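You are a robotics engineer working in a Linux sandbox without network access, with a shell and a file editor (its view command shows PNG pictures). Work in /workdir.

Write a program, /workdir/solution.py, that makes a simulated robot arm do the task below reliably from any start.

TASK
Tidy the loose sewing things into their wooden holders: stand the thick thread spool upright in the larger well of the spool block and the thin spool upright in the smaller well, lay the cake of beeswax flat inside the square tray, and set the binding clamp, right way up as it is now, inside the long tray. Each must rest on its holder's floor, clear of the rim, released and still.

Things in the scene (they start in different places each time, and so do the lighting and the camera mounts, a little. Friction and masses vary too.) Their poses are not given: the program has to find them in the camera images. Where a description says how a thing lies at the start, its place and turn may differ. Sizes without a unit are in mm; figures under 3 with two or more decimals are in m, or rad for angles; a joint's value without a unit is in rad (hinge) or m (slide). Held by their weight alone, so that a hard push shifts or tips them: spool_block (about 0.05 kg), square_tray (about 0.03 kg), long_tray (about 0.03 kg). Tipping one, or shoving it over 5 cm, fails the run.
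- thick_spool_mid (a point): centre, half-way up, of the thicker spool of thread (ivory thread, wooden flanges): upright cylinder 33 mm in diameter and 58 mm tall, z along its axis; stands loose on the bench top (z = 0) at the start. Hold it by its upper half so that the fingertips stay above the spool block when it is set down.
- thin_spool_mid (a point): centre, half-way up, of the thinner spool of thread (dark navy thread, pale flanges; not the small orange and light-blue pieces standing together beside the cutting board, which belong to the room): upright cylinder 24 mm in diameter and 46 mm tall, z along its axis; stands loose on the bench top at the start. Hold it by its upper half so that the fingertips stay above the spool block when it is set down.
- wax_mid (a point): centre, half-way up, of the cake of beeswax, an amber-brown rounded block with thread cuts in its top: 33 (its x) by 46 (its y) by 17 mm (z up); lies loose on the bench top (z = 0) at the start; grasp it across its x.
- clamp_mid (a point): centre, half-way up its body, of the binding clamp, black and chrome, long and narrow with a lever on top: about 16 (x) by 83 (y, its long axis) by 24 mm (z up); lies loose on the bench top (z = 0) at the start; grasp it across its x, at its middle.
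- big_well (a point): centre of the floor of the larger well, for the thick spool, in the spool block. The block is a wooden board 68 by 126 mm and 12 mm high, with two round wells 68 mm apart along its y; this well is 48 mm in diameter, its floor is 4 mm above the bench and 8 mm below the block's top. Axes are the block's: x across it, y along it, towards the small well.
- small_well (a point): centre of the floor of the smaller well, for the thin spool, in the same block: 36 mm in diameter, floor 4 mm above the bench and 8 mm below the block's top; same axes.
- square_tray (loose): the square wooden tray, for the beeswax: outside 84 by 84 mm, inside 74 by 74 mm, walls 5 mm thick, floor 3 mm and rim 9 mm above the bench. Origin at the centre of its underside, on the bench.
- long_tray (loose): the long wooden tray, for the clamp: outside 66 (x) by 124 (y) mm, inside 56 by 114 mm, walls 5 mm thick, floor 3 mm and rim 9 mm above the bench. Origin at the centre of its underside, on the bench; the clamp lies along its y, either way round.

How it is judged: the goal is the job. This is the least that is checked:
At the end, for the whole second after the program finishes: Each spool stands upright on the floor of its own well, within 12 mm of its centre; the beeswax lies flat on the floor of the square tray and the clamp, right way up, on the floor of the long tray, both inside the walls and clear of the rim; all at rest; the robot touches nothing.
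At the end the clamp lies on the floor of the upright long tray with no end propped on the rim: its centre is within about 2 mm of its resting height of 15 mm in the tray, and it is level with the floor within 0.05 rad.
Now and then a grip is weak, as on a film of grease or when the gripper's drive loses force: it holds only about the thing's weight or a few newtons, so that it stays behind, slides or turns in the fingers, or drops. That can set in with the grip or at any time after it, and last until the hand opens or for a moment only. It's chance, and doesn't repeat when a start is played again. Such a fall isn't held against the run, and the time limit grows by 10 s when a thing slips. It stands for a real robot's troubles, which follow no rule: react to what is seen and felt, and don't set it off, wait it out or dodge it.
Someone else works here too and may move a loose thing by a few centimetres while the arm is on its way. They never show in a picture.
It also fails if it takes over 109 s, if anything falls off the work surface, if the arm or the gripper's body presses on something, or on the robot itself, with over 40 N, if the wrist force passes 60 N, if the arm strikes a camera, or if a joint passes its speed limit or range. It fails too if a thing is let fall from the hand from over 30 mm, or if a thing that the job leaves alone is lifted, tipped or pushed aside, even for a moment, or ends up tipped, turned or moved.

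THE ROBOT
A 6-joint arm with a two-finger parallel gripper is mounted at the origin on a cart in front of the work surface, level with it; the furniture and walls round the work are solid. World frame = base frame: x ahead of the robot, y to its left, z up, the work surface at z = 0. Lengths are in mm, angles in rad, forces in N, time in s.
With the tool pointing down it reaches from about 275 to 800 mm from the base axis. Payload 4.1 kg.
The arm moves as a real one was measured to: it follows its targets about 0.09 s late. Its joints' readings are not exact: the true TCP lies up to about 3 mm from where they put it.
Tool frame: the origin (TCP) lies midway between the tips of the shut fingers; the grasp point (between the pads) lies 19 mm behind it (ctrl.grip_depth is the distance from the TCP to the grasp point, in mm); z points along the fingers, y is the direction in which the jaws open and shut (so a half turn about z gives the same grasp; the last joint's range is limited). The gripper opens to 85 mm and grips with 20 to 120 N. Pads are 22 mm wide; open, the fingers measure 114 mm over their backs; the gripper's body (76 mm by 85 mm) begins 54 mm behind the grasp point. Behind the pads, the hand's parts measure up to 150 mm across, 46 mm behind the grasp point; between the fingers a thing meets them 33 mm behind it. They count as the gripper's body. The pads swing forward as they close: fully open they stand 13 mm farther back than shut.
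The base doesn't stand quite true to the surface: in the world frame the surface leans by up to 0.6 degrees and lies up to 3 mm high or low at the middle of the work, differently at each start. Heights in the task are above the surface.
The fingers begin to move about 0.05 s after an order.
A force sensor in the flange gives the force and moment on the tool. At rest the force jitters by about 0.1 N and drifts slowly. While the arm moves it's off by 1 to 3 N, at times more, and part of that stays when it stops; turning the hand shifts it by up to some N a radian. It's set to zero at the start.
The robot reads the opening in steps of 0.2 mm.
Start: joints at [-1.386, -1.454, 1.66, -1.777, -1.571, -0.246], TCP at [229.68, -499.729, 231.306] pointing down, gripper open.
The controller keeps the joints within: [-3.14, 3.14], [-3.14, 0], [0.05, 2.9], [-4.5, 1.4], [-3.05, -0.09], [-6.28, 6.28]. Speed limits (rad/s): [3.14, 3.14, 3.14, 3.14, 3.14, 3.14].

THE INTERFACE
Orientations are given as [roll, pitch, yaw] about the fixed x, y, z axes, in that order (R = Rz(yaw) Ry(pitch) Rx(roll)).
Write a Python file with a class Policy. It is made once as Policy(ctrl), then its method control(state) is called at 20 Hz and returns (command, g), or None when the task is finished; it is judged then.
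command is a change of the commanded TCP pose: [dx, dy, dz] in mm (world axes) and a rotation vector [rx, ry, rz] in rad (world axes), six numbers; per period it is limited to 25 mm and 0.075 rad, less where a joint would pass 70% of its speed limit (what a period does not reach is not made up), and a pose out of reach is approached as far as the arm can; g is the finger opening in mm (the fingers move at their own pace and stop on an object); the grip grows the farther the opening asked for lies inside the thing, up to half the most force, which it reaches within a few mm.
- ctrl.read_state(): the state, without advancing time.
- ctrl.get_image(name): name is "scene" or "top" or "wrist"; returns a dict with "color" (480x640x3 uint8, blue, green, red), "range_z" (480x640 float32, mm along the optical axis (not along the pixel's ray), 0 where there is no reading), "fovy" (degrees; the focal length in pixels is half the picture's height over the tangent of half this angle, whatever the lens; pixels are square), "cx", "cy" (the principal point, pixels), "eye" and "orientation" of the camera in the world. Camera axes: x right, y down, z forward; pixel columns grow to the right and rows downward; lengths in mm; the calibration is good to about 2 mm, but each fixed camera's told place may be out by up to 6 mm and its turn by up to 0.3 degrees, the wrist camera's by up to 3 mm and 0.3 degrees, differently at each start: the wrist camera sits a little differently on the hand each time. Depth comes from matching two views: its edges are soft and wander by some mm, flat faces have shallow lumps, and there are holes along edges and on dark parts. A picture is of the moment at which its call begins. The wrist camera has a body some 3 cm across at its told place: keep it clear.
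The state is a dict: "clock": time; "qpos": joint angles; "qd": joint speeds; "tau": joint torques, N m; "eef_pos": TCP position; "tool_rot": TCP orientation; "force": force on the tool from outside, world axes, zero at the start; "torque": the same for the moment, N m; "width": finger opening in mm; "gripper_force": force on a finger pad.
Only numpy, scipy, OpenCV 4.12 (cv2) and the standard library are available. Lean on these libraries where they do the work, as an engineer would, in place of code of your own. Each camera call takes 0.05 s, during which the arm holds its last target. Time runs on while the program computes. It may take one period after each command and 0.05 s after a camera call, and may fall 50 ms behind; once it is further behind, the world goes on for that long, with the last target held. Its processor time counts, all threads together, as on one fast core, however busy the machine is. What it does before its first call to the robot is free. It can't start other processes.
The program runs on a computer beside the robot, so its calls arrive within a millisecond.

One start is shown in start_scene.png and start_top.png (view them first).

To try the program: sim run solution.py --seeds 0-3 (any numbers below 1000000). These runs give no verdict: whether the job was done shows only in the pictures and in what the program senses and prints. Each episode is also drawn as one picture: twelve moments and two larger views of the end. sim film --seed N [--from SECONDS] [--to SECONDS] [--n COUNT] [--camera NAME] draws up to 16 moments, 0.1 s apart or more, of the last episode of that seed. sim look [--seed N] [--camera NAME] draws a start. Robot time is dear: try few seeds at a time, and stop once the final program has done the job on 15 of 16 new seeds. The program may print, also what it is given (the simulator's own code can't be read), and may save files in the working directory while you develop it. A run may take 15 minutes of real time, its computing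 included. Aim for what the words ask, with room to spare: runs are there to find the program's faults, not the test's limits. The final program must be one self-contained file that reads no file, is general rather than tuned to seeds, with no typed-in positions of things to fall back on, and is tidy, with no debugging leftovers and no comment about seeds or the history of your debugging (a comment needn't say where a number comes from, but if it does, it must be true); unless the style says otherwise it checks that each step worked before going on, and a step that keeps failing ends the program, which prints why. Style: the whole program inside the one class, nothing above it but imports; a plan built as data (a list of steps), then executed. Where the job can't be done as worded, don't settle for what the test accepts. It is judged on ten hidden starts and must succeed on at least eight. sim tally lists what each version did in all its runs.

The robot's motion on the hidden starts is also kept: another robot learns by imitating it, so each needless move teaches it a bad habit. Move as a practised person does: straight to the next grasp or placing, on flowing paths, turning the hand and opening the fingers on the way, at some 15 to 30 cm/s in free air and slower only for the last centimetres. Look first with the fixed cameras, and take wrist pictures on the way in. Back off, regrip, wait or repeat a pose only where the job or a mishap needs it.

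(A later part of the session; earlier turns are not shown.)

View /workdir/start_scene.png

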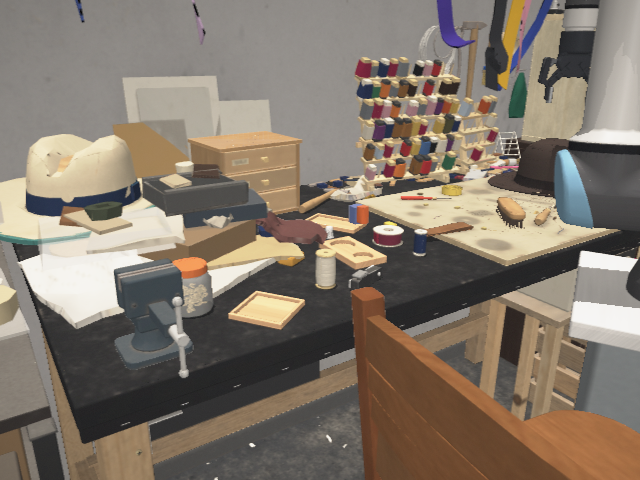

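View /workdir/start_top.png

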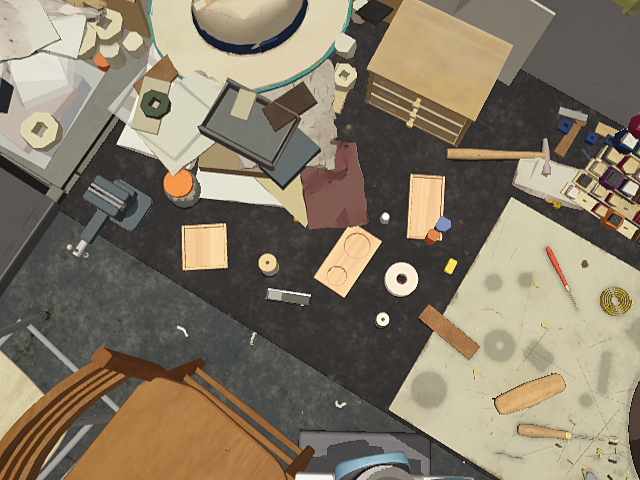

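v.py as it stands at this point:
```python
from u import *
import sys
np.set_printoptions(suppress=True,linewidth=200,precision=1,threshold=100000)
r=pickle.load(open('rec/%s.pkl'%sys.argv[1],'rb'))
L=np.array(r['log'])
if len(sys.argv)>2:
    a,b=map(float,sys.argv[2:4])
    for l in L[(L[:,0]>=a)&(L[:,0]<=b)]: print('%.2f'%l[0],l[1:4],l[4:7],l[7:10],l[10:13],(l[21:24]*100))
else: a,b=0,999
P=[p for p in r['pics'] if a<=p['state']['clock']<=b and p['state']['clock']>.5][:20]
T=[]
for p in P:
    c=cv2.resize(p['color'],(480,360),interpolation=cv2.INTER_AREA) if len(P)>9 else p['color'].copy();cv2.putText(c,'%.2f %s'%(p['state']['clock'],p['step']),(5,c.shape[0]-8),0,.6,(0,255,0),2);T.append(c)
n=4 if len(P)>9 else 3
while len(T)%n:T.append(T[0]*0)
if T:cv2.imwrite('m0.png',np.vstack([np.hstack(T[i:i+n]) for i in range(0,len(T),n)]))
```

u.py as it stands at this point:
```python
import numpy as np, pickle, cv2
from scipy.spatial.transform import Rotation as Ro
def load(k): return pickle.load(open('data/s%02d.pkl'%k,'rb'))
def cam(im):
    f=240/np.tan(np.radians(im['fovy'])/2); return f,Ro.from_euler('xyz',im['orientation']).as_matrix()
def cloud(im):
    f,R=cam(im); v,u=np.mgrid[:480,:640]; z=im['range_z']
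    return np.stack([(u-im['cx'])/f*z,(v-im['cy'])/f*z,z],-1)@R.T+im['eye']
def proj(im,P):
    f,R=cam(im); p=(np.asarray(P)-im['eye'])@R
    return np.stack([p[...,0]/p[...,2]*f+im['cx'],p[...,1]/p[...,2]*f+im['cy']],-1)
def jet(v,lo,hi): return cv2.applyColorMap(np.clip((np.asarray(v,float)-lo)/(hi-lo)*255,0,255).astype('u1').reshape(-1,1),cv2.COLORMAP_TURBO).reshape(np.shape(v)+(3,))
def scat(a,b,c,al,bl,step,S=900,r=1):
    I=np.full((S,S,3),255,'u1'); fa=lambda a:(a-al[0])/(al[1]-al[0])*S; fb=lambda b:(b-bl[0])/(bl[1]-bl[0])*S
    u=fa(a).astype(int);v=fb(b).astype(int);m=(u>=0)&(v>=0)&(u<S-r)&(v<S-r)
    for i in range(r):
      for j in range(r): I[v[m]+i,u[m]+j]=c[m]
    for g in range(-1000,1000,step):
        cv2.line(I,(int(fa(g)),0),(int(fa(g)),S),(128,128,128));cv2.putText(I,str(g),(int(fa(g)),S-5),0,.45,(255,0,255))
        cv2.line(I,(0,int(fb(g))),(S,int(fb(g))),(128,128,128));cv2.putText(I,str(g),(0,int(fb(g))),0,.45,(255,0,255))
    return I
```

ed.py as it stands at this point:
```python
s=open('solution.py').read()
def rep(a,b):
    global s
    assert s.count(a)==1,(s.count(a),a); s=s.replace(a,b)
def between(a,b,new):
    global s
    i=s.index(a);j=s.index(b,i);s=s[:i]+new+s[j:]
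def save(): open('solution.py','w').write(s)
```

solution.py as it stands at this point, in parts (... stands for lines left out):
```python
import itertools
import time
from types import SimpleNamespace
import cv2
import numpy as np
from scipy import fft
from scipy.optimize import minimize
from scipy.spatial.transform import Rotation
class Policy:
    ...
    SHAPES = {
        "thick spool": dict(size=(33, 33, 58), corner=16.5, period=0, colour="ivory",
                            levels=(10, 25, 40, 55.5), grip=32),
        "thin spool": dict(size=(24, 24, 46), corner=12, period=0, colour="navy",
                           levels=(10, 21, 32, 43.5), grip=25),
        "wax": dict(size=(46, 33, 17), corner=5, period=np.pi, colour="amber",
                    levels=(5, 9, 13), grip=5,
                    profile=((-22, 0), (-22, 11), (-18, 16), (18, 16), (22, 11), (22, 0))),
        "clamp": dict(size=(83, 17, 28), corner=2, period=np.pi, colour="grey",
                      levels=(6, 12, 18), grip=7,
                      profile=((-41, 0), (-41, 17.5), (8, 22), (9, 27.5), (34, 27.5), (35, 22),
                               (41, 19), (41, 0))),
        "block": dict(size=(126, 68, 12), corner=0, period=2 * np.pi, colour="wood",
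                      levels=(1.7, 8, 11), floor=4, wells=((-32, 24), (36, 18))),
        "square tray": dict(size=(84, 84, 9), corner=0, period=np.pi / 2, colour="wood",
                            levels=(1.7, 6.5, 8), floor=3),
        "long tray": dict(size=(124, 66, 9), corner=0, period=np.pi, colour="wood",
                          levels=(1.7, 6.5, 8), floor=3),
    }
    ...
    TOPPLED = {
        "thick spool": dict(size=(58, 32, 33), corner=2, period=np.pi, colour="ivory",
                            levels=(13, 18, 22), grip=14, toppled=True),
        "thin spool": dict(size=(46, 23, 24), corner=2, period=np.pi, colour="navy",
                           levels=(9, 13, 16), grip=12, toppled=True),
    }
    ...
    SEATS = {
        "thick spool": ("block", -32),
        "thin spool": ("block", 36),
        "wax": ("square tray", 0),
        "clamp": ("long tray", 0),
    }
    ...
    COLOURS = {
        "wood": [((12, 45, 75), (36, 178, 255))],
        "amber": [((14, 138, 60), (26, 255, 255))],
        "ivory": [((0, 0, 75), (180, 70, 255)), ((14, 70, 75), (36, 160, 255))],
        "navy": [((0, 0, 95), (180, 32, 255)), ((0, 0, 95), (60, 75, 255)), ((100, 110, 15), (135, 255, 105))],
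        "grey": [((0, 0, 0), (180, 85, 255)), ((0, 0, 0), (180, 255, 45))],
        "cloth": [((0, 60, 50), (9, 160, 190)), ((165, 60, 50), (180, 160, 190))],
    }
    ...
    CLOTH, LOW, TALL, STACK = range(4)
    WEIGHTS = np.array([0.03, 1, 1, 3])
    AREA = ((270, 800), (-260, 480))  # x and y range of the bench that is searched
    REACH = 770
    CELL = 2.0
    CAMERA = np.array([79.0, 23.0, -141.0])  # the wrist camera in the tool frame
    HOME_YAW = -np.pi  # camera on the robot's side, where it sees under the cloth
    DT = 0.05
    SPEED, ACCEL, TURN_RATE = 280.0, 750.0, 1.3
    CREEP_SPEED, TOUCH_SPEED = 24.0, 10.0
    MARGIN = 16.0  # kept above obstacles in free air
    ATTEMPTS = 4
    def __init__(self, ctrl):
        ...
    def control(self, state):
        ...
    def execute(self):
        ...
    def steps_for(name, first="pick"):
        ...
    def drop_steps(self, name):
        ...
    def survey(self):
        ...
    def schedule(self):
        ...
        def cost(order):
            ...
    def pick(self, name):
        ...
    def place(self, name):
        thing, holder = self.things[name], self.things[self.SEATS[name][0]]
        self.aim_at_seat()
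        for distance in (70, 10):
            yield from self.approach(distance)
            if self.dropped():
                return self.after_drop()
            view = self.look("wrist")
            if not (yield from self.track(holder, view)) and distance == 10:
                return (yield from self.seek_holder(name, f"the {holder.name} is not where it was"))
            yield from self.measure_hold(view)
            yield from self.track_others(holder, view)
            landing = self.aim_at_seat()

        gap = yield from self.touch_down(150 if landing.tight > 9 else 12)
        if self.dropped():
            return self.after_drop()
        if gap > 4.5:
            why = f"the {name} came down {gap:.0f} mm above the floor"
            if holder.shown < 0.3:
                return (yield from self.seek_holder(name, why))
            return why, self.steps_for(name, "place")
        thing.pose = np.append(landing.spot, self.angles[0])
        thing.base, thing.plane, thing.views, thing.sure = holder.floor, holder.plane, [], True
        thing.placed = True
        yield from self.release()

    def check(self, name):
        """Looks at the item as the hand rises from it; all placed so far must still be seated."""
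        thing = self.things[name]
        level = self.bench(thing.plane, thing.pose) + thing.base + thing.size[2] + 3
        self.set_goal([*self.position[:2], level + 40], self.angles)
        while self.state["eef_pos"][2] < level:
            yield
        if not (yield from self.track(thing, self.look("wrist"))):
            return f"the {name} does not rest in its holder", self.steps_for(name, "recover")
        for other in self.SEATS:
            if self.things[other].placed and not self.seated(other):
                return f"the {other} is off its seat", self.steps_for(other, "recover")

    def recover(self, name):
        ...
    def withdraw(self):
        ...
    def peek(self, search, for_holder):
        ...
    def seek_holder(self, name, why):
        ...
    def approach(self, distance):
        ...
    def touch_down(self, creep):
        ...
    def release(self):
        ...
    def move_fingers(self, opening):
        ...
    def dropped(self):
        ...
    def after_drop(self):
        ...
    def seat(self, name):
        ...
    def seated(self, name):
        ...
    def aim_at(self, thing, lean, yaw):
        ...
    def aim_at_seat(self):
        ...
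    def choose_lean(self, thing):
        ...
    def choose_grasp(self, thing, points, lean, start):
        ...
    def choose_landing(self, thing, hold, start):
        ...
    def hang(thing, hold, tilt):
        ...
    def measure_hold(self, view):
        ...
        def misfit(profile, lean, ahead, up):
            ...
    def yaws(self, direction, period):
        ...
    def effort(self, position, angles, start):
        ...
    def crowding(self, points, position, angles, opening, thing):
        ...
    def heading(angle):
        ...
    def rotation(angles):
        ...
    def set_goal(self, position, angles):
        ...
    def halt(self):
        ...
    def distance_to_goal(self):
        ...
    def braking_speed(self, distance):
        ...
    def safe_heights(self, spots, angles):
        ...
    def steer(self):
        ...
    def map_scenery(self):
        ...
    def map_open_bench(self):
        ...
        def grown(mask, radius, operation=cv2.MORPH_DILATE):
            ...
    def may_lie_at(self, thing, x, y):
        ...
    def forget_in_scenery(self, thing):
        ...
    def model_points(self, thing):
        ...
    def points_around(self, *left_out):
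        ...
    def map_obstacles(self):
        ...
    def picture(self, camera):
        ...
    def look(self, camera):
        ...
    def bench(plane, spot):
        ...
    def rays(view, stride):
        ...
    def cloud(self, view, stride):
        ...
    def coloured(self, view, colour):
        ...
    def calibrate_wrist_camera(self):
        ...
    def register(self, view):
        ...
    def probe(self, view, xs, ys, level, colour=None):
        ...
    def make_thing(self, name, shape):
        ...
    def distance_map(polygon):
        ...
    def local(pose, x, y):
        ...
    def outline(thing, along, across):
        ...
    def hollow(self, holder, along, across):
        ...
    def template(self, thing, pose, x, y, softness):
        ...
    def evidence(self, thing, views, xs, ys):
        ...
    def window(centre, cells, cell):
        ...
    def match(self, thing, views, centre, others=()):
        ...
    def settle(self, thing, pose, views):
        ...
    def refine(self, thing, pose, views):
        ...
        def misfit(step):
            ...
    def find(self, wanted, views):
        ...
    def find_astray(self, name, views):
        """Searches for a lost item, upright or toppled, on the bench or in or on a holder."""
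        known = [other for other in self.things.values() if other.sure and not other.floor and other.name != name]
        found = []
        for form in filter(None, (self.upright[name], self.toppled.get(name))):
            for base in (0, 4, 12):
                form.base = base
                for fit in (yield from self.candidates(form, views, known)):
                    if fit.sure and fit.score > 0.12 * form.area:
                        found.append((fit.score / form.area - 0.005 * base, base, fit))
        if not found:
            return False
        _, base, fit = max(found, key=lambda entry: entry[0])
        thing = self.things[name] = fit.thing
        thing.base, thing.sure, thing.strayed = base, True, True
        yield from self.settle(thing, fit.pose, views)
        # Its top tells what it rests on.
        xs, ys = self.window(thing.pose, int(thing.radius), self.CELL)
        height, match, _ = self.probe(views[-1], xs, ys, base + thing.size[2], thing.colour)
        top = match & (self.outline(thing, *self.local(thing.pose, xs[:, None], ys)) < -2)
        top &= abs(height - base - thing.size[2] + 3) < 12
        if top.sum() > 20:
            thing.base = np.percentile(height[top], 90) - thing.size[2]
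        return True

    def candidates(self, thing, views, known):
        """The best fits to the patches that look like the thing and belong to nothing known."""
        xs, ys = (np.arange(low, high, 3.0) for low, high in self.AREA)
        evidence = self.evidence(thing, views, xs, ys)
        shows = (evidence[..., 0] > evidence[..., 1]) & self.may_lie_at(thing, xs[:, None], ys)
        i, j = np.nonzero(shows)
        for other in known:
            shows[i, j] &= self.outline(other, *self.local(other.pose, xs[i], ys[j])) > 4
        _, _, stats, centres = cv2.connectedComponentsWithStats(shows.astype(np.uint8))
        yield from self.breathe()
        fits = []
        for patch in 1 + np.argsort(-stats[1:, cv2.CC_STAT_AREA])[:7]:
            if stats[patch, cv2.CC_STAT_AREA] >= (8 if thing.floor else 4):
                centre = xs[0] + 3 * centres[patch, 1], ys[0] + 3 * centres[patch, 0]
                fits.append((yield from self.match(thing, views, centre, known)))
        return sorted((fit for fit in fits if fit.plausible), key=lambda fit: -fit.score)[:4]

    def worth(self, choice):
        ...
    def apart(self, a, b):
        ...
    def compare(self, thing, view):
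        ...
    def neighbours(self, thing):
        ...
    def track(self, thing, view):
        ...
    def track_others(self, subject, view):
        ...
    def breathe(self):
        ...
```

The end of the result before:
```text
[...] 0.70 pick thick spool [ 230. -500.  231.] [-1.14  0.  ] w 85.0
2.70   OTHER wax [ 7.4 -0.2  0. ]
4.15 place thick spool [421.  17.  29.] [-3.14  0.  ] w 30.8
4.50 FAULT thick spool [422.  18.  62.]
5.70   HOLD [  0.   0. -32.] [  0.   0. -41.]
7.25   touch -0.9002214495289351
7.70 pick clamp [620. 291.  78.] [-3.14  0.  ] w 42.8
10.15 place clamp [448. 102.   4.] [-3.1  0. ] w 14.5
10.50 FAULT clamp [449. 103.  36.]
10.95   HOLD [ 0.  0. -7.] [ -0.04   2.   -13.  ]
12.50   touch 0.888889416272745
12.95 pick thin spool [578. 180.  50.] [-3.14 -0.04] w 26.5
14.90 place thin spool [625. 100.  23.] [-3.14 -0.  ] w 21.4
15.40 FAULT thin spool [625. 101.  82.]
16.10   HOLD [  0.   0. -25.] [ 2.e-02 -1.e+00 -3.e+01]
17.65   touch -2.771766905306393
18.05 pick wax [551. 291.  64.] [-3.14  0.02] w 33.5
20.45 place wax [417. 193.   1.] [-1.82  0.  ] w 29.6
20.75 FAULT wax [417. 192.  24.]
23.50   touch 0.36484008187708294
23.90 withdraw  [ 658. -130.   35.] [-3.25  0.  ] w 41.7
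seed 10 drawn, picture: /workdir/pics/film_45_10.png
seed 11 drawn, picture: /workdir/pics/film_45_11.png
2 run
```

```bash
cd /workdir; python3 v.py r344771 19.75 20.3;python3 v.py r344771 21.6 22.8; python3 - <<'E'
from u import *
r=pickle.load(open('rec/r344771.pkl','rb'));I=[]
for im in r['pics']:
    if im['step']=='place thin spool':
        im['range_z']=im['range_z'].astype('f4');s=im['state'];R=Ro.from_euler('xyz',s['tool_rot']).as_matrix();t=((cloud(im)-s['eef_pos'])@R);m=(abs(t[...,1])<4)&(im['range_z']>0)
        I.append(scat(t[m][:,0],t[m][:,2],im['color'][m]//2,(-50,50),(-40,60),10,S=480,r=2))
    if im['step']=='check thin spool':I.append(im['color'])
cv2.imwrite('m0.png',np.hstack(I))
E
```

View /workdir/m0.png

```text
19.75 [575.6  57.5  79.4] [574.6  63.2  56.9] [ 1.9  1.4 -1. ] [21.4 58.7 13. ] [ 7.   5.8 -5.4]
19.80 [576.3  53.2  85.9] [575.   61.6  66.4] [1.2 1.1 0.3] [21.4 58.7 13. ] [ 5.8  5.6 -4.8]
19.85 [577.2  47.8  91.1] [575.5  59.1  74.8] [2.2 1.1 0.9] [21.4 58.7 13. ] [ 6.3  5.8 -3.3]
19.90 [578.2  41.4  95.2] [576.1  55.4  82. ] [2.5 1.2 0.4] [21.4 58.7 13. ] [ 5.7  6.2 -5.2]
19.95 [579.4  33.9  98.2] [576.9  50.7  87.9] [1.8 0.9 0.6] [24.  0. 13.] [ 5.4  5.1 -3.1]
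20.00 [580.7  25.9 100.3] [577.8  44.9  92.7] [1.7 0.  0.1] [21.2 58.7 13. ] [ 5.5  6.3 -4.1]
20.05 [582.1  17.9 101.5] [579.   38.   96.4] [ 1.5  1.  -0.5] [21.2 58.7 13. ] [ 2.9  4.1 -3. ]
20.10 [583.4  10.  102.2] [580.2  30.5  99. ] [ 1.8  1.5 -0.9] [21.2 58.7 13. ] [ 0.2  3.6 -4.2]
20.15 [584.7   2.  102.6] [581.5  22.5 100.8] [ 1.5  1.9 -0.9] [21.2 58.7 13. ] [-1.   5.9 -4.6]
20.20 [586.   -6.  102.7] [582.7  14.6 101.8] [1.7 0.8 0.1] [21.2 58.7 13. ] [-1.9  3.1 -4.4]
20.30 [587.3 -14.  104.7] [584.6   2.7 102.5] [ 0.9  3.  -0.9] [23.1  4.4 13. ] [12.9  4.2 -1.7]
21.60 [595.6 -65.4  38.9] [595.5 -65.4  41.9] [0.8 0.9 0.3] [23.1  3.2 13. ] [-0.5  4.8 -2.2]
21.65 [595.6 -65.4  37.7] [595.5 -65.4  40.8] [0.5 0.8 0.3] [23.1  3.2 13. ] [-1.6  2.7 -3.2]
21.70 [595.6 -65.4  36.5] [595.5 -65.4  39.6] [ 0.9  1.1 -0.6] [23.1  3.2 13. ] [-3.8  3.3 -2.6]
21.75 [595.6 -65.4  35.3] [595.5 -65.4  38.4] [ 1.3  1.  -0.5] [23.1  3.2 13. ] [-1.9  5.9 -3.9]
21.80 [595.6 -65.4  34.1] [595.5 -65.4  37.2] [ 1.   0.7 -0.1] [23.1  3.2 13. ] [-2.5  4.6 -3.4]
21.85 [595.6 -65.4  33.6] [595.5 -65.4  36. ] [ 1.3  0.7 -0.4] [23.1  3.2 13. ] [-3.8  6.1 -4.7]
21.90 [595.6 -65.4  33.1] [595.5 -65.4  34.9] [ 1.3  0.4 -0.4] [23.1  3.2 13. ] [-2.9  3.8 -4.1]
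21.95 [595.6 -65.4  32.6] [595.5 -65.4  34. ] [ 1.4  0.5 -0. ] [23.1  3.2 13. ] [-1.6  4.3 -3. ]
22.00 [595.6 -65.4  32.1] [595.5 -65.4  33.4] [ 1.   0.7 -0.3] [23.1  3.2 13. ] [-3.9  5.3 -3.3]
22.05 [595.6 -65.4  31.6] [595.5 -65.4  32.9] [1.  0.6 0.2] [23.1  3.2 13. ] [ 0.4  1.8 -4.5]
22.10 [595.6 -65.4  31.1] [595.6 -65.4  32.4] [1.  0.8 0.5] [23.1  3.3 13. ] [ 0.7  4.5 -4.5]
22.15 [595.6 -65.4  30.6] [595.6 -65.4  31.9] [0.9 0.5 0.5] [23.1  3.4 13. ] [-1.   7.  -3.1]
22.20 [595.6 -65.4  30.2] [595.6 -65.4  31.5] [1.  0.5 0. ] [23.1  3.4 13. ] [-1.7  7.  -5.2]
22.25 [595.6 -65.4  30. ] [595.6 -65.4  31. ] [1.1 0.7 0.5] [23.1  3.2 13. ] [-1.   6.  -5.1]
22.30 [595.6 -65.4  30. ] [595.6 -65.4  30.5] [1.  0.6 0.6] [23.3  3.2 13. ] [-2.8  5.8 -4.3]
22.35 [595.6 -65.4  30.1] [595.5 -65.4  30.2] [1.  0.9 0.5] [23.3  3.2 33.4] [-3.9  3.5 -2.8]
22.40 [595.6 -65.4  30.2] [595.5 -65.4  30.1] [1.1 1.  0.1] [23.3  3.2 33.4] [-5.2  4.4 -3.2]
22.45 [595.6 -65.4  32.1] [595.5 -65.4  30.1] [1.2 0.8 0.1] [29.1  0.  33.4] [-2.4  3.9 -3.9]
22.50 [595.6 -65.4  35.9] [595.5 -65.4  30.3] [ 1.2  0.9 -0.6] [33.3  0.  33.4] [-3.2  4.5 -2.8]
22.55 [595.6 -65.4  41.6] [595.4 -65.4  31.3] [ 1.6  0.7 -1.3] [33.5  0.  33.4] [-2.5  6.7 -5.3]
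22.60 [595.6 -65.4  49.2] [595.3 -65.3  34.1] [ 0.9  1.4 -1.2] [33.5  0.  33.4] [-5.5  4.1 -2.3]
22.65 [595.6 -65.4  58.5] [595.3 -65.3  38.6] [ 1.3  0.5 -1.5] [33.5  0.  33.4] [-4.2  3.1 -5. ]
22.70 [595.6 -65.4  66.5] [595.3 -65.4  45.1] [ 1.   0.7 -1.7] [33.5  0.  33.4] [-6.9  3.7 -3. ]
22.75 [595.6 -65.4  74. ] [595.4 -65.4  53.2] [ 1.6  0.8 -0.1] [33.5  0.  33.4] [-5.7  5.2 -3. ]
```

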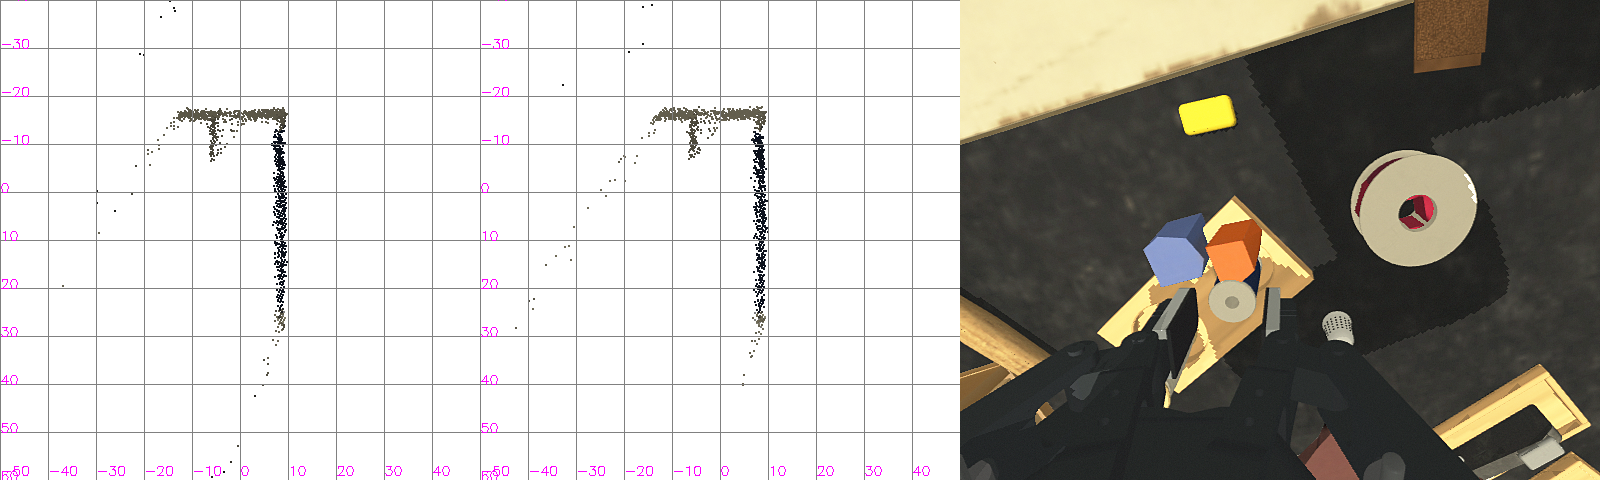

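```bash
cd /workdir; python3 - <<'E'
from ed import *
rep('''        if not (yield from self.track(thing, self.look("wrist"))):
            return f"the {name} does not rest in its holder", self.steps_for(name, "recover")
''','''        view = self.look("wrist")
        found = yield from self.track(thing, view)
        if not found or self.rests_at(thing, view, 50) > thing.base + 4:
            return f"the {name} does not rest on its holder's floor", self.steps_for(name, "recover")
''')
between('''        # Its top tells''','    def candidates','''        thing.base = self.rests_at(thing, views[-1], 90)
        return True

    def rests_at(self, thing, view, percentile):
        """The height of an item's underside, going by its top; as believed if too little of it shows."""
        xs, ys = self.window(thing.pose, int(thing.radius), self.CELL)
        height, match, _ = self.probe(view, xs, ys, thing.base + thing.size[2], thing.colour)
        inside = self.outline(thing, *self.local(thing.pose, xs[:, None], ys)) < -2
        top = inside & match & (abs(height - thing.base - thing.size[2]) < 14)
        if top.sum() < 0.55 * inside.sum():
            return thing.base
        return np.percentile(height[top], percentile) - thing.size[2]

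''')
save()
E
cat solution.py; python3 -m pyflakes solution.py 2>&1|head -3; awk 'length>115' solution.py | wc -l
```

```text
import itertools
import time
from types import SimpleNamespace

import cv2
import numpy as np
from scipy import fft
from scipy.optimize import minimize
from scipy.spatial.transform import Rotation


class Policy:
    """Tidies two spools, a cake of beeswax and a clamp into their wooden holders.

    Things are found by fitting their known shapes to what the cameras see. Each spot of the
    bench counts as showing the thing, showing that it is not there, or hidden, so a thing
    that lies mostly under the overhanging cloth is still fitted by the edges that show.

    The plan is a list of steps. Each step is a generator that sets goals and yields once per
    period, while steer() keeps the hand moving to the current goal. Lengths are in mm. A
    thing's pose is (x, y, direction of its long axis); heights are above the bench.
    """

    # size: length, width, height; period: the turn after which it looks the same;
    # levels: heights at which it is probed; grip: height of the fingertips on it;
    # profile: its outline seen from the side, where that is not a rectangle.
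    SHAPES = {
        "thick spool": dict(size=(33, 33, 58), corner=16.5, period=0, colour="ivory",
                            levels=(10, 25, 40, 55.5), grip=32),
        "thin spool": dict(size=(24, 24, 46), corner=12, period=0, colour="navy",
                           levels=(10, 21, 32, 43.5), grip=25),
        "wax": dict(size=(46, 33, 17), corner=5, period=np.pi, colour="amber",
                    levels=(5, 9, 13), grip=5,
                    profile=((-22, 0), (-22, 11), (-18, 16), (18, 16), (22, 11), (22, 0))),
        "clamp": dict(size=(83, 17, 28), corner=2, period=np.pi, colour="grey",
                      levels=(6, 12, 18), grip=7,
                      profile=((-41, 0), (-41, 17.5), (8, 22), (9, 27.5), (34, 27.5), (35, 22),
                               (41, 19), (41, 0))),
        "block": dict(size=(126, 68, 12), corner=0, period=2 * np.pi, colour="wood",
                      levels=(1.7, 8, 11), floor=4, wells=((-32, 24), (36, 18))),
        "square tray": dict(size=(84, 84, 9), corner=0, period=np.pi / 2, colour="wood",
                            levels=(1.7, 6.5, 8), floor=3),
        "long tray": dict(size=(124, 66, 9), corner=0, period=np.pi, colour="wood",
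                          levels=(1.7, 6.5, 8), floor=3),
    }
    # How a spool looks after it has fallen over.
    TOPPLED = {
        "thick spool": dict(size=(58, 32, 33), corner=2, period=np.pi, colour="ivory",
                            levels=(13, 18, 22), grip=14, toppled=True),
        "thin spool": dict(size=(46, 23, 24), corner=2, period=np.pi, colour="navy",
                           levels=(9, 13, 16), grip=12, toppled=True),
    }
    # Each item's holder, and its seat's offset along that holder.
    SEATS = {
        "thick spool": ("block", -32),
        "thin spool": ("block", 36),
        "wax": ("square tray", 0),
        "clamp": ("long tray", 0),
    }
    # Ranges of hue, saturation and value.
    COLOURS = {
        "wood": [((12, 45, 75), (36, 178, 255))],
        "amber": [((14, 138, 60), (26, 255, 255))],
        "ivory": [((0, 0, 75), (180, 70, 255)), ((14, 70, 75), (36, 160, 255))],
        "navy": [((0, 0, 95), (180, 32, 255)), ((0, 0, 95), (60, 75, 255)), ((100, 110, 15), (135, 255, 105))],
        "grey": [((0, 0, 0), (180, 85, 255)), ((0, 0, 0), (180, 255, 45))],
        "cloth": [((0, 60, 50), (9, 160, 190)), ((165, 60, 50), (180, 160, 190))],
    }
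    # Kinds of obstacle, and how much each counts in the choice of a grasp. Things lie under
    # and through the cloth, which does not resist the hand; the stacks behind it do.
    CLOTH, LOW, TALL, STACK = range(4)
    WEIGHTS = np.array([0.03, 1, 1, 3])
    AREA = ((270, 800), (-260, 480))  # x and y range of the bench that is searched
    REACH = 770
    CELL = 2.0
    CAMERA = np.array([79.0, 23.0, -141.0])  # the wrist camera in the tool frame
    HOME_YAW = -np.pi  # camera on the robot's side, where it sees under the cloth

    DT = 0.05
    SPEED, ACCEL, TURN_RATE = 280.0, 750.0, 1.3
    CREEP_SPEED, TOUCH_SPEED = 24.0, 10.0
    MARGIN = 16.0  # kept above obstacles in free air
    ATTEMPTS = 4

    def __init__(self, ctrl):
        cv2.setNumThreads(1)
        self.ctrl = ctrl
        self.things = {name: self.make_thing(name, shape) for name, shape in self.SHAPES.items()}
        self.upright = dict(self.things)
        self.toppled = {name: self.make_thing(name, shape) for name, shape in self.TOPPLED.items()}
        self.state = ctrl.read_state()
        self.position = np.array(self.state["eef_pos"], float)
        self.angles = np.array([self.state["tool_rot"][2], 0.0])  # yaw and tilt of the hand
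        self.velocity = np.zeros(4)  # x, y, yaw, tilt
        self.climb = 0.0
        self.lift_to = 0.0  # the hand goes straight up to here before it moves on
        self.opening = 85.0
        self.goal = None
        self.held = None
        self.period_began = time.process_time()
        self.camera_offset = np.zeros(3)
        self.registered = False
        self.top = self.scenery = self.obstacles = self.cloth = self.open_bench = self.stacks = None
        self.plan = [("survey",), ("schedule",)]
        self.job = self.execute()

    def control(self, state):
        self.state, self.period_began = state, time.process_time()
        if next(self.job, "finished") == "finished":
            return None
        return self.steer(), self.opening

    # ------------------------------------------------------------------ plan

    def execute(self):
        """Runs the plan. A step that fails returns why, and the steps that put it right."""
        failures = {}
        while self.plan:
            step, *args = self.plan.pop(0)
            trouble = yield from getattr(self, step)(*args)
            if trouble:
                why, remedy = trouble
                subject = args[0] if args else step
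                failures[subject] = failures.get(subject, 0) + 1
                print(f"{self.state['clock']:.1f} s, {step}: {why}")
                if remedy is None or failures[subject] >= self.ATTEMPTS:
                    print(f"Giving up: {why}")
                    yield from self.withdraw()
                    return
                self.drop_steps(remedy[0][1])
                self.plan[:0] = remedy
        print("All four things are in their holders.")

    @staticmethod
    def steps_for(name, first="pick"):
        steps = ["recover", "pick", "place", "check"]
        return [(step, name) for step in steps[steps.index(first):]]

    def drop_steps(self, name):
        self.plan = [step for step in self.plan if name not in step]

    def survey(self):
        """Finds everything from above, and looks under the cloth if that leaves a doubt."""
        self.calibrate_wrist_camera()
        self.top = self.look("top")
        self.map_scenery()
        self.map_open_bench()
        everything = list(self.things.values())
        yield from self.find(everything, [self.top])
        doubtful = [thing for thing in everything if not thing.sure]
        if doubtful:
            yield from self.peek(lambda views: self.find(doubtful, [self.top] + views),
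                                 any(thing.floor for thing in doubtful))
        missing = [thing.name for thing in everything if thing.pose is None]
        if missing:
            return "cannot find the " + " or the ".join(missing), None

    def schedule(self):
        """Orders the jobs for a short route on which no item is in the way of another's grasp."""
        crowding = {}
        for name, other in itertools.permutations(self.SEATS, 2):
            points = self.model_points(self.things[other])
            crowding[name, other] = self.choose_grasp(self.things[name], points, 0, self.HOME_YAW).crowding
            yield from self.breathe()

        def cost(order):
            stops = [self.position[:2]]
            for name in order:
                stops += [self.things[name].pose[:2], self.seat(name)]
            route = np.linalg.norm(np.diff(stops, axis=0), axis=1).sum()
            return route + 40 * sum(crowding[pair] for pair in itertools.combinations(order, 2))

        for name in min(itertools.permutations(self.SEATS), key=cost):
            self.plan += self.steps_for(name)
        self.plan.append(("withdraw",))

    def pick(self, name):
        thing = self.things[name]
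        retry = self.steps_for(name, "recover")
        grasp = self.aim_at(thing, 0, self.angles[0])
        grasp = self.aim_at(thing, (yield from self.choose_lean(thing)), self.angles[0])
        for distance in (80, 10, 10, 10):
            yield from self.approach(distance)
            view, expected = self.look("wrist"), thing.pose[:2].copy()
            if not (yield from self.track(thing, view)) and distance == 10:
                return f"the {name} is not where it was", retry
            yield from self.track_others(thing, view)
            grasp = self.aim_at(thing, grasp.hold[0], grasp.angles[0])
            if distance == 10 and np.linalg.norm(thing.pose[:2] - expected) < 10:
                break

        self.goal.enter = True
        if thing.shown < 0.3:
            self.goal.creep = thing.size[2] - thing.grip + 5
        if grasp.crowding > 18 or (thing.strayed and grasp.crowding > 8):
            self.goal.creep = 45
        rest = self.state["force"].copy()
        while not self.goal.entered or self.state["eef_pos"][2] > self.goal.position[2] + 2:
            if np.linalg.norm(self.state["force"] - rest) > 10:
                self.halt()
                return f"the hand met something on its way down to the {name}", retry
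            yield

        yield from self.move_fingers(thing.size[1] - 11)
        if self.state["gripper_force"] < 15 and self.state["width"] > self.opening + 4:
            print(f"The grip on the {name} is weak: gripping again.")
            yield from self.move_fingers(thing.size[1] + 6)
            yield from self.move_fingers(thing.size[1] - 11)
        width = self.state["width"]
        if not -7 < width - thing.size[1] < 2:
            yield from self.move_fingers(max(grasp.opening, width + 6))
            return f"the fingers closed to {width:.0f} mm, not on the {name}", retry
        self.things[name] = self.upright[name]
        self.things[name].pose = thing.pose
        self.held = SimpleNamespace(thing=self.upright[name], width=width, hold=grasp.hold)
        self.lift_to = self.bench(thing.plane, thing.pose) + thing.base + thing.size[2]

    def place(self, name):
        thing, holder = self.things[name], self.things[self.SEATS[name][0]]
        self.aim_at_seat()
        for distance in (70, 10):
            yield from self.approach(distance)
            if self.dropped():
                return self.after_drop()
            view = self.look("wrist")
            if not (yield from self.track(holder, view)) and distance == 10:
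                return (yield from self.seek_holder(name, f"the {holder.name} is not where it was"))
            yield from self.measure_hold(view)
            yield from self.track_others(holder, view)
            landing = self.aim_at_seat()

        gap = yield from self.touch_down(150 if landing.tight > 9 else 12)
        if self.dropped():
            return self.after_drop()
        if gap > 4.5:
            why = f"the {name} came down {gap:.0f} mm above the floor"
            if holder.shown < 0.3:
                return (yield from self.seek_holder(name, why))
            return why, self.steps_for(name, "place")
        thing.pose = np.append(landing.spot, self.angles[0])
        thing.base, thing.plane, thing.views, thing.sure = holder.floor, holder.plane, [], True
        thing.placed = True
        yield from self.release()

    def check(self, name):
        """Looks at the item as the hand rises from it; all placed so far must still be seated."""
        thing = self.things[name]
        level = self.bench(thing.plane, thing.pose) + thing.base + thing.size[2] + 3
        self.set_goal([*self.position[:2], level + 40], self.angles)
        while self.state["eef_pos"][2] < level:
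            yield
        view = self.look("wrist")
        found = yield from self.track(thing, view)
        if not found or self.rests_at(thing, view, 50) > thing.base + 4:
            return f"the {name} does not rest on its holder's floor", self.steps_for(name, "recover")
        for other in self.SEATS:
            if self.things[other].placed and not self.seated(other):
                return f"the {other} is off its seat", self.steps_for(other, "recover")

    def recover(self, name):
        """Looks down on where an item was lost, and finds it anew."""
        thing = self.things[name]
        spot, thing.pose, thing.sure, thing.placed = thing.pose[:2], None, False, False
        self.opening = max(self.state["width"], thing.size[1] + 20)
        self.set_goal([*spot, 120], (self.angles[0], 0))
        yield from self.approach(8)
        while self.state["eef_pos"][2] < 112:
            yield
        views = [self.look("top"), self.look("wrist")]
        if not (yield from self.find_astray(name, views)):
            if not (yield from self.peek(lambda more: self.find_astray(name, views + more), False)):
                return f"cannot find the {name} in a pose it can be taken from", None
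        thing = self.things[name]
        if thing.base < -5:
            return f"the {name} has fallen on its side, and the hand cannot roll it back", None
        thing.base = max(thing.base, 0)
        if self.seated(name):
            thing.placed = True
            self.drop_steps(name)

    def withdraw(self):
        self.set_goal(self.position + (0, 0, 30), self.angles)
        while abs(self.climb) > 5 or self.position[2] < self.goal.position[2] - 1:
            yield

    # ------------------------------------------------------------------ parts of steps

    def peek(self, search, for_holder):
        """Sweeps the tilted wrist camera past the cloth until a search of its pictures succeeds."""
        tilt, distance, height = 0.9, 310, 115
        views = []
        # Items show from the cloth's front edge; holders may reach far in and show from its side.
        for bearing in (1.0, 0.55, 0.1) if for_holder else (0.15, -0.25, 0.55):
            angles = np.array([self.HOME_YAW + bearing, tilt])
            eye = np.append(self.cloth - distance * self.heading(bearing), height)
            self.set_goal(eye - self.rotation(angles).apply(self.CAMERA), angles)
            yield from self.approach(25)
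            views.append(self.look("wrist"))
            yield from self.register(views[-1])
            if (yield from search(views)):
                return True
        return False

    def seek_holder(self, name, why):
        holder = self.things[self.SEATS[name][0]]
        yield from self.peek(lambda views: self.find([holder], list(views)), True)
        return why, None if holder.pose is None else self.steps_for(name, "place")
< truncated lines 308-781 >
...=name, pose=None, sure=False, base=0, plane=np.zeros(3), views=[],
                                shown=0, placed=False, strayed=False,
                                **{"floor": 0, "wells": (), "toppled": False, **shape})
        thing.radius = np.hypot(*thing.size[:2]) / 2 if thing.period else thing.size[0] / 2
        thing.area = thing.size[0] * thing.size[1] - (4 - np.pi) * thing.corner ** 2
        thing.turns = np.arange(0, thing.period - 0.01, np.radians(5)) if thing.period else np.zeros(1)
        thing.reach = max(thing.radius, 56)
        cells = fft.next_fast_len(int(2 * (thing.radius + 8 + thing.reach) / self.CELL), real=True)
        grid = fft.fftfreq(cells) * cells * self.CELL
        templates = np.array([self.template(thing, (0, 0, turn), grid[:, None], grid, 2.5) for turn in thing.turns])
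        thing.cells = cells
        half, top = thing.size[0] / 2 - 0.5, thing.size[2]
        profile = np.array(shape.get("profile", ((-half, 0), (-half, top), (half, top), (half, 0))))
        thing.profiles = [self.distance_map(profile * (side, 1)) for side in ((1, -1) if "profile" in shape else (1,))]
        thing.spectra = fft.rfft2(templates.transpose(3, 0, 1, 2).astype(np.float32)).conj()
        return thing

    @staticmethod
    def distance_map(polygon):
        """Distances to a polygon's edges, up to 4 mm, on a grid of millimetres centred on (100, 100)."""
        canvas = np.ones((200, 200), np.uint8)
        cv2.polylines(canvas, [np.round(polygon[:, ::-1] + 100).astype(np.int32)], True, 0)
        return np.minimum(cv2.distanceTransform(canvas, cv2.DIST_L2, 3), 4)

    @staticmethod
    def local(pose, x, y):
        cos, sin = np.cos(pose[2]), np.sin(pose[2])
        return cos * (x - pose[0]) + sin * (y - pose[1]), cos * (y - pose[1]) - sin * (x - pose[0])

    @staticmethod
    def outline(thing, along, across):
        """Signed distance from the thing's outline, negative inside."""
        a = abs(along) - thing.size[0] / 2 + thing.corner
        b = abs(across) - thing.size[1] / 2 + thing.corner
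        return np.hypot(np.maximum(a, 0), np.maximum(b, 0)) + np.minimum(np.maximum(a, b), 0) - thing.corner

    def hollow(self, holder, along, across):
        """Signed distance from the inner walls of a holder, negative over its floor."""
        if holder.wells:
            return np.min([np.hypot(along - at, across) - radius for at, radius in holder.wells], axis=0)
        return self.outline(holder, along, across) + 5

    def template(self, thing, pose, x, y, softness):
        """What each kind of evidence at the spots is worth if the thing has this pose."""
        along, across = self.local(pose, x, y)
        edge = self.outline(thing, along, across)
        inside = np.clip(0.5 - edge / softness, 0, 1)
        relief = 0 * inside
        if thing.floor:
            relief = inside * np.clip(2 * self.hollow(thing, along, across) / softness, -1, 1)
        ring = (1 - inside) * np.interp(edge, (2, 5, 7, 9), (1, 3, 3, 0))
        return np.stack([inside - ring, -2 * inside, 0.7 * relief], axis=-1)

    # ------------------------------------------------------------------ finding things

    def evidence(self, thing, views, xs, ys):
        """Per spot: the thing shows there; it is not there; a holder is high (+) or hollow (-)."""
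        total = np.zeros((len(xs), len(ys), 3), np.float32)
        weights = np.zeros((len(xs), len(ys)), np.float32)
        for view in views:
            noise = view.noise
            shows = absent = np.zeros(weights.shape, bool)
            relief = 0 * weights
            for level in thing.levels:
                height, match, slant = self.probe(view, xs, ys, thing.base + level, thing.colour)
                height = height - thing.base
                own = match & (height < thing.size[2] + 1 + 1.6 * noise)
                slack = max(2 * noise, view.blur * level + (0 if view.wrist or thing.colour == "grey" else 4))
                if thing.floor:
                    own &= height > 3 - 2 * noise
                    through = ~own & (height < 2.4 * noise)
                else:
                    own &= height > (2 + 2 * noise if view.wrist or thing.colour == "grey" else 1)
                    through = (height < level - slack) | (~own & (height < level - slack / 2))
                surface = own & (height > level - slack) & ((height - level) * slant < 5)
                if thing.floor and level == thing.levels[1]:
                    relief = (surface & (height > level)) * np.float32(1) - (own & (height < level))
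                shows, absent = shows | surface, absent | through
            shows = shows & ~absent
            weight = 1.0 if view.wrist or not any(v.wrist for v in views) else 0.3
            total += np.float32(weight) * np.dstack([shows, absent, relief * ~absent])
            weights += np.float32(weight) * (shows | absent)
        return total / np.maximum(weights, 1)[..., None]

    @staticmethod
    def window(centre, cells, cell):
        return (centre[i] + (np.arange(cells) - cells // 2) * cell for i in (0, 1))

    def match(self, thing, views, centre, others=()):
        """The best pose round a centre, and how far from it other poses score nearly as well."""
        xs, ys = self.window(centre, thing.cells, self.CELL)
        evidence = self.evidence(thing, views, xs, ys)
        for other in others:
            evidence[self.outline(other, *self.local(other.pose, xs[:, None], ys)) < 2] = (0, 1, 0)
        yield from self.breathe()
        spectrum = fft.rfft2(evidence.transpose(2, 0, 1))
        product = sum(spectrum[k] * thing.spectra[k] for k in range(3 if thing.floor else 2))
        edge = int((thing.radius + 8) / self.CELL)
        scores = fft.irfft2(product, evidence.shape[:2])[:, edge:-edge, edge:-edge] * self.CELL ** 2
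        if thing.wells:
            # Tie-break for when neither well shows: the small one is taken to be nearer the robot.
            scores += 60 * (np.cos(thing.turns) < 0)[:, None, None]
        yield from self.breathe()
        turn, i, j = np.nonzero(scores > scores.max() - (70 if thing.floor else 35) - 0.03 * abs(scores.max()))
        poses = np.column_stack([xs[edge + i], ys[edge + j], thing.turns[turn]])
        pose = poses[np.argmax(scores[turn, i, j])]
        period = thing.period or 1
        swing = abs((poses[:, 2] - pose[2] + period / 2) % period - period / 2)
        doubt = (np.linalg.norm(poses[:, :2] - pose[:2], axis=1) + swing * thing.size[0] / 4).max()
        inside = self.outline(thing, *self.local(pose, xs[:, None], ys)) < 0
        shown, absent = evidence[inside, :2].mean(axis=0)
        least = 0.04 if any(view.wrist for view in views) else 0.3 if thing.floor else 0.5
        plausible = scores.max() > (110 if thing.floor else 40) and absent < min(0.25, shown) and self.may_lie_at(thing, *pose[:2])
        return SimpleNamespace(thing=thing, pose=pose, score=scores.max(), doubt=doubt, shown=shown, absent=absent,
                               plausible=plausible, sure=plausible and doubt < (14 if shown > 0.7 else 7) and shown > least)

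    def settle(self, thing, pose, views):
        thing.pose = yield from self.refine(thing, pose, views)
        thing.views, thing.plane = views, views[-1].plane

    def refine(self, thing, pose, views):
        """Fits the outline to the evidence on a fine grid."""
        xs, ys = self.window(pose, int(2 * thing.radius + 12), 1.0)
        evidence = self.evidence(thing, views, xs, ys)
        steep = np.abs(self.template(thing, pose, xs[:, None], ys, 12)[..., 1:]) / (2, 0.7)
        i, j = np.nonzero(((steep > 0) & (steep < 0.999)).any(axis=-1) & evidence.any(axis=-1))
        scale = np.array([1, 1, 1 / thing.radius if thing.period else 0])
        yield from self.breathe()

        def misfit(step):
            return -(self.template(thing, pose + step * scale, xs[i], ys[j], 2.0) * evidence[i, j]).sum()

        step = minimize(misfit, np.zeros(3), method="Nelder-Mead",
                        options=dict(initial_simplex=np.vstack([np.zeros(3), 1.5 * np.eye(3)]),
                                     xatol=0.15, fatol=2, maxfev=60)).x
        yield from self.breathe()
        return pose + np.clip(step, -4, 4) * scale

    def find(self, wanted, views):
        """Searches the whole bench: first for the holders, then for the items."""
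        for thing in wanted:
            thing.pose, thing.sure = None, False
        for group in ([t for t in wanted if t.floor], [t for t in wanted if not t.floor]):
            choices = []
            for thing in group:
                known = [other for other in self.things.values() if other.sure]
                choices.append([None] + (yield from self.candidates(thing, views, known)))
            best = max(itertools.product(*choices), key=self.worth)
            for k, fit in enumerate(best):
                if fit is None:
                    continue
                rivals = [self.worth(best[:k] + (rival,) + best[k + 1:]) for rival in choices[k][1:]
                          if np.linalg.norm(rival.pose[:2] - fit.pose[:2]) > 10]
                fit.sure = fit.sure and self.worth(best) - max(rivals, default=0) > 0.25 * fit.score
                yield from self.settle(fit.thing, fit.pose, views)
                fit.thing.sure = fit.sure
                if fit.sure and any(view is self.top for view in views):
                    self.forget_in_scenery(fit.thing)
        return all(thing.sure for thing in wanted)

    def find_astray(self, name, views):
        """Searches for a lost item, upright or toppled, on the bench or in or on a holder."""
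        known = [other for other in self.things.values() if other.sure and not other.floor and other.name != name]
        found = []
        for form in filter(None, (self.upright[name], self.toppled.get(name))):
            for base in (0, 4, 12):
                form.base = base
                for fit in (yield from self.candidates(form, views, known)):
                    if fit.sure and fit.score > 0.12 * form.area:
                        found.append((fit.score / form.area - 0.005 * base, base, fit))
        if not found:
            return False
        _, base, fit = max(found, key=lambda entry: entry[0])
        thing = self.things[name] = fit.thing
        thing.base, thing.sure, thing.strayed = base, True, True
        yield from self.settle(thing, fit.pose, views)
        thing.base = self.rests_at(thing, views[-1], 90)
        return True

    def rests_at(self, thing, view, percentile):
        """The height of an item's underside, going by its top; as believed if too little of it shows."""
        xs, ys = self.window(thing.pose, int(thing.radius), self.CELL)
        height, match, _ = self.probe(view, xs, ys, thing.base + thing.size[2], thing.colour)
        inside = self.outline(thing, *self.local(thing.pose, xs[:, None], ys)) < -2
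        top = inside & match & (abs(height - thing.base - thing.size[2]) < 14)
        if top.sum() < 0.55 * inside.sum():
            return thing.base
        return np.percentile(height[top], percentile) - thing.size[2]

    def candidates(self, thing, views, known):
        """The best fits to the patches that look like the thing and belong to nothing known."""
        xs, ys = (np.arange(low, high, 3.0) for low, high in self.AREA)
        evidence = self.evidence(thing, views, xs, ys)
        shows = (evidence[..., 0] > evidence[..., 1]) & self.may_lie_at(thing, xs[:, None], ys)
        i, j = np.nonzero(shows)
        for other in known:
            shows[i, j] &= self.outline(other, *self.local(other.pose, xs[i], ys[j])) > 4
        _, _, stats, centres = cv2.connectedComponentsWithStats(shows.astype(np.uint8))
        yield from self.breathe()
        fits = []
        for patch in 1 + np.argsort(-stats[1:, cv2.CC_STAT_AREA])[:7]:
            if stats[patch, cv2.CC_STAT_AREA] >= (8 if thing.floor else 4):
                centre = xs[0] + 3 * centres[patch, 1], ys[0] + 3 * centres[patch, 0]
                fits.append((yield from self.match(thing, views, centre, known)))
        return sorted((fit for fit in fits if fit.plausible), key=lambda fit: -fit.score)[:4]

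    def worth(self, choice):
        fits = list(filter(None, choice))
        apart = all(self.apart(a, b) for a, b in itertools.combinations(fits, 2))
        return sum(fit.score for fit in fits) if apart else -1

    def apart(self, a, b):
        """Whether two fits leave each other's middles free."""
        return all(self.outline(p.thing, *self.local(p.pose, *q.pose[:2])) > 0.4 * q.thing.size[1]
                   for p, q in ((a, b), (b, a)))

    def compare(self, thing, view):
        """Whether a picture agrees with the thing's pose, and what share of the thing it shows."""
        xs, ys = self.window(thing.pose, int(thing.radius + 12), self.CELL)
        edge = self.outline(thing, *self.local(thing.pose, xs[:, None], ys))
        evidence = self.evidence(thing, [view], xs, ys)
        shown, absent = evidence[edge < -3, :2].mean(axis=0)
        stray = evidence[(edge > 5) & (edge < 10), 0].mean()
        return absent < 0.04 + 0.2 * shown and stray < 0.08, shown

    def neighbours(self, thing):
        """The things that this one cannot overlap."""
        held = self.held and self.held.thing
        return [other for other in self.things.values() if other is not thing and other is not held
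                and other.pose is not None and bool(other.floor) == bool(thing.floor)]

    def track(self, thing, view):
        """Updates a thing from a new picture. False if it has gone and is not found nearby."""
        yield from self.register(view)
        fit = yield from self.match(thing, [view], thing.pose, self.neighbours(thing))
        stayed, thing.shown = self.compare(thing, view)
        if fit.sure and (fit.shown > 0.3 or not stayed):
            yield from self.settle(thing, fit.pose, [view])
            thing.shown = fit.shown
        elif stayed and thing.shown > 0.03:
            yield from self.settle(thing, thing.pose, thing.views[-3:] + [view])
        elif stayed:
            thing.plane = view.plane
        return fit.sure or stayed

    def track_others(self, subject, view):
        """Follows any other thing that the picture clearly shows to have been moved."""
        held = self.held and self.held.thing
        for thing in self.things.values():
            if thing is not subject and thing is not held and not self.compare(thing, view)[0]:
                fit = yield from self.match(thing, [view], thing.pose, self.neighbours(thing))
                if fit.sure and fit.shown > 0.4:
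                    yield from self.settle(thing, fit.pose, [view])

    def breathe(self):
        """Lets a period pass when computing has nearly used this one up."""
        if time.process_time() - self.period_began > 0.022:
            yield
6
```

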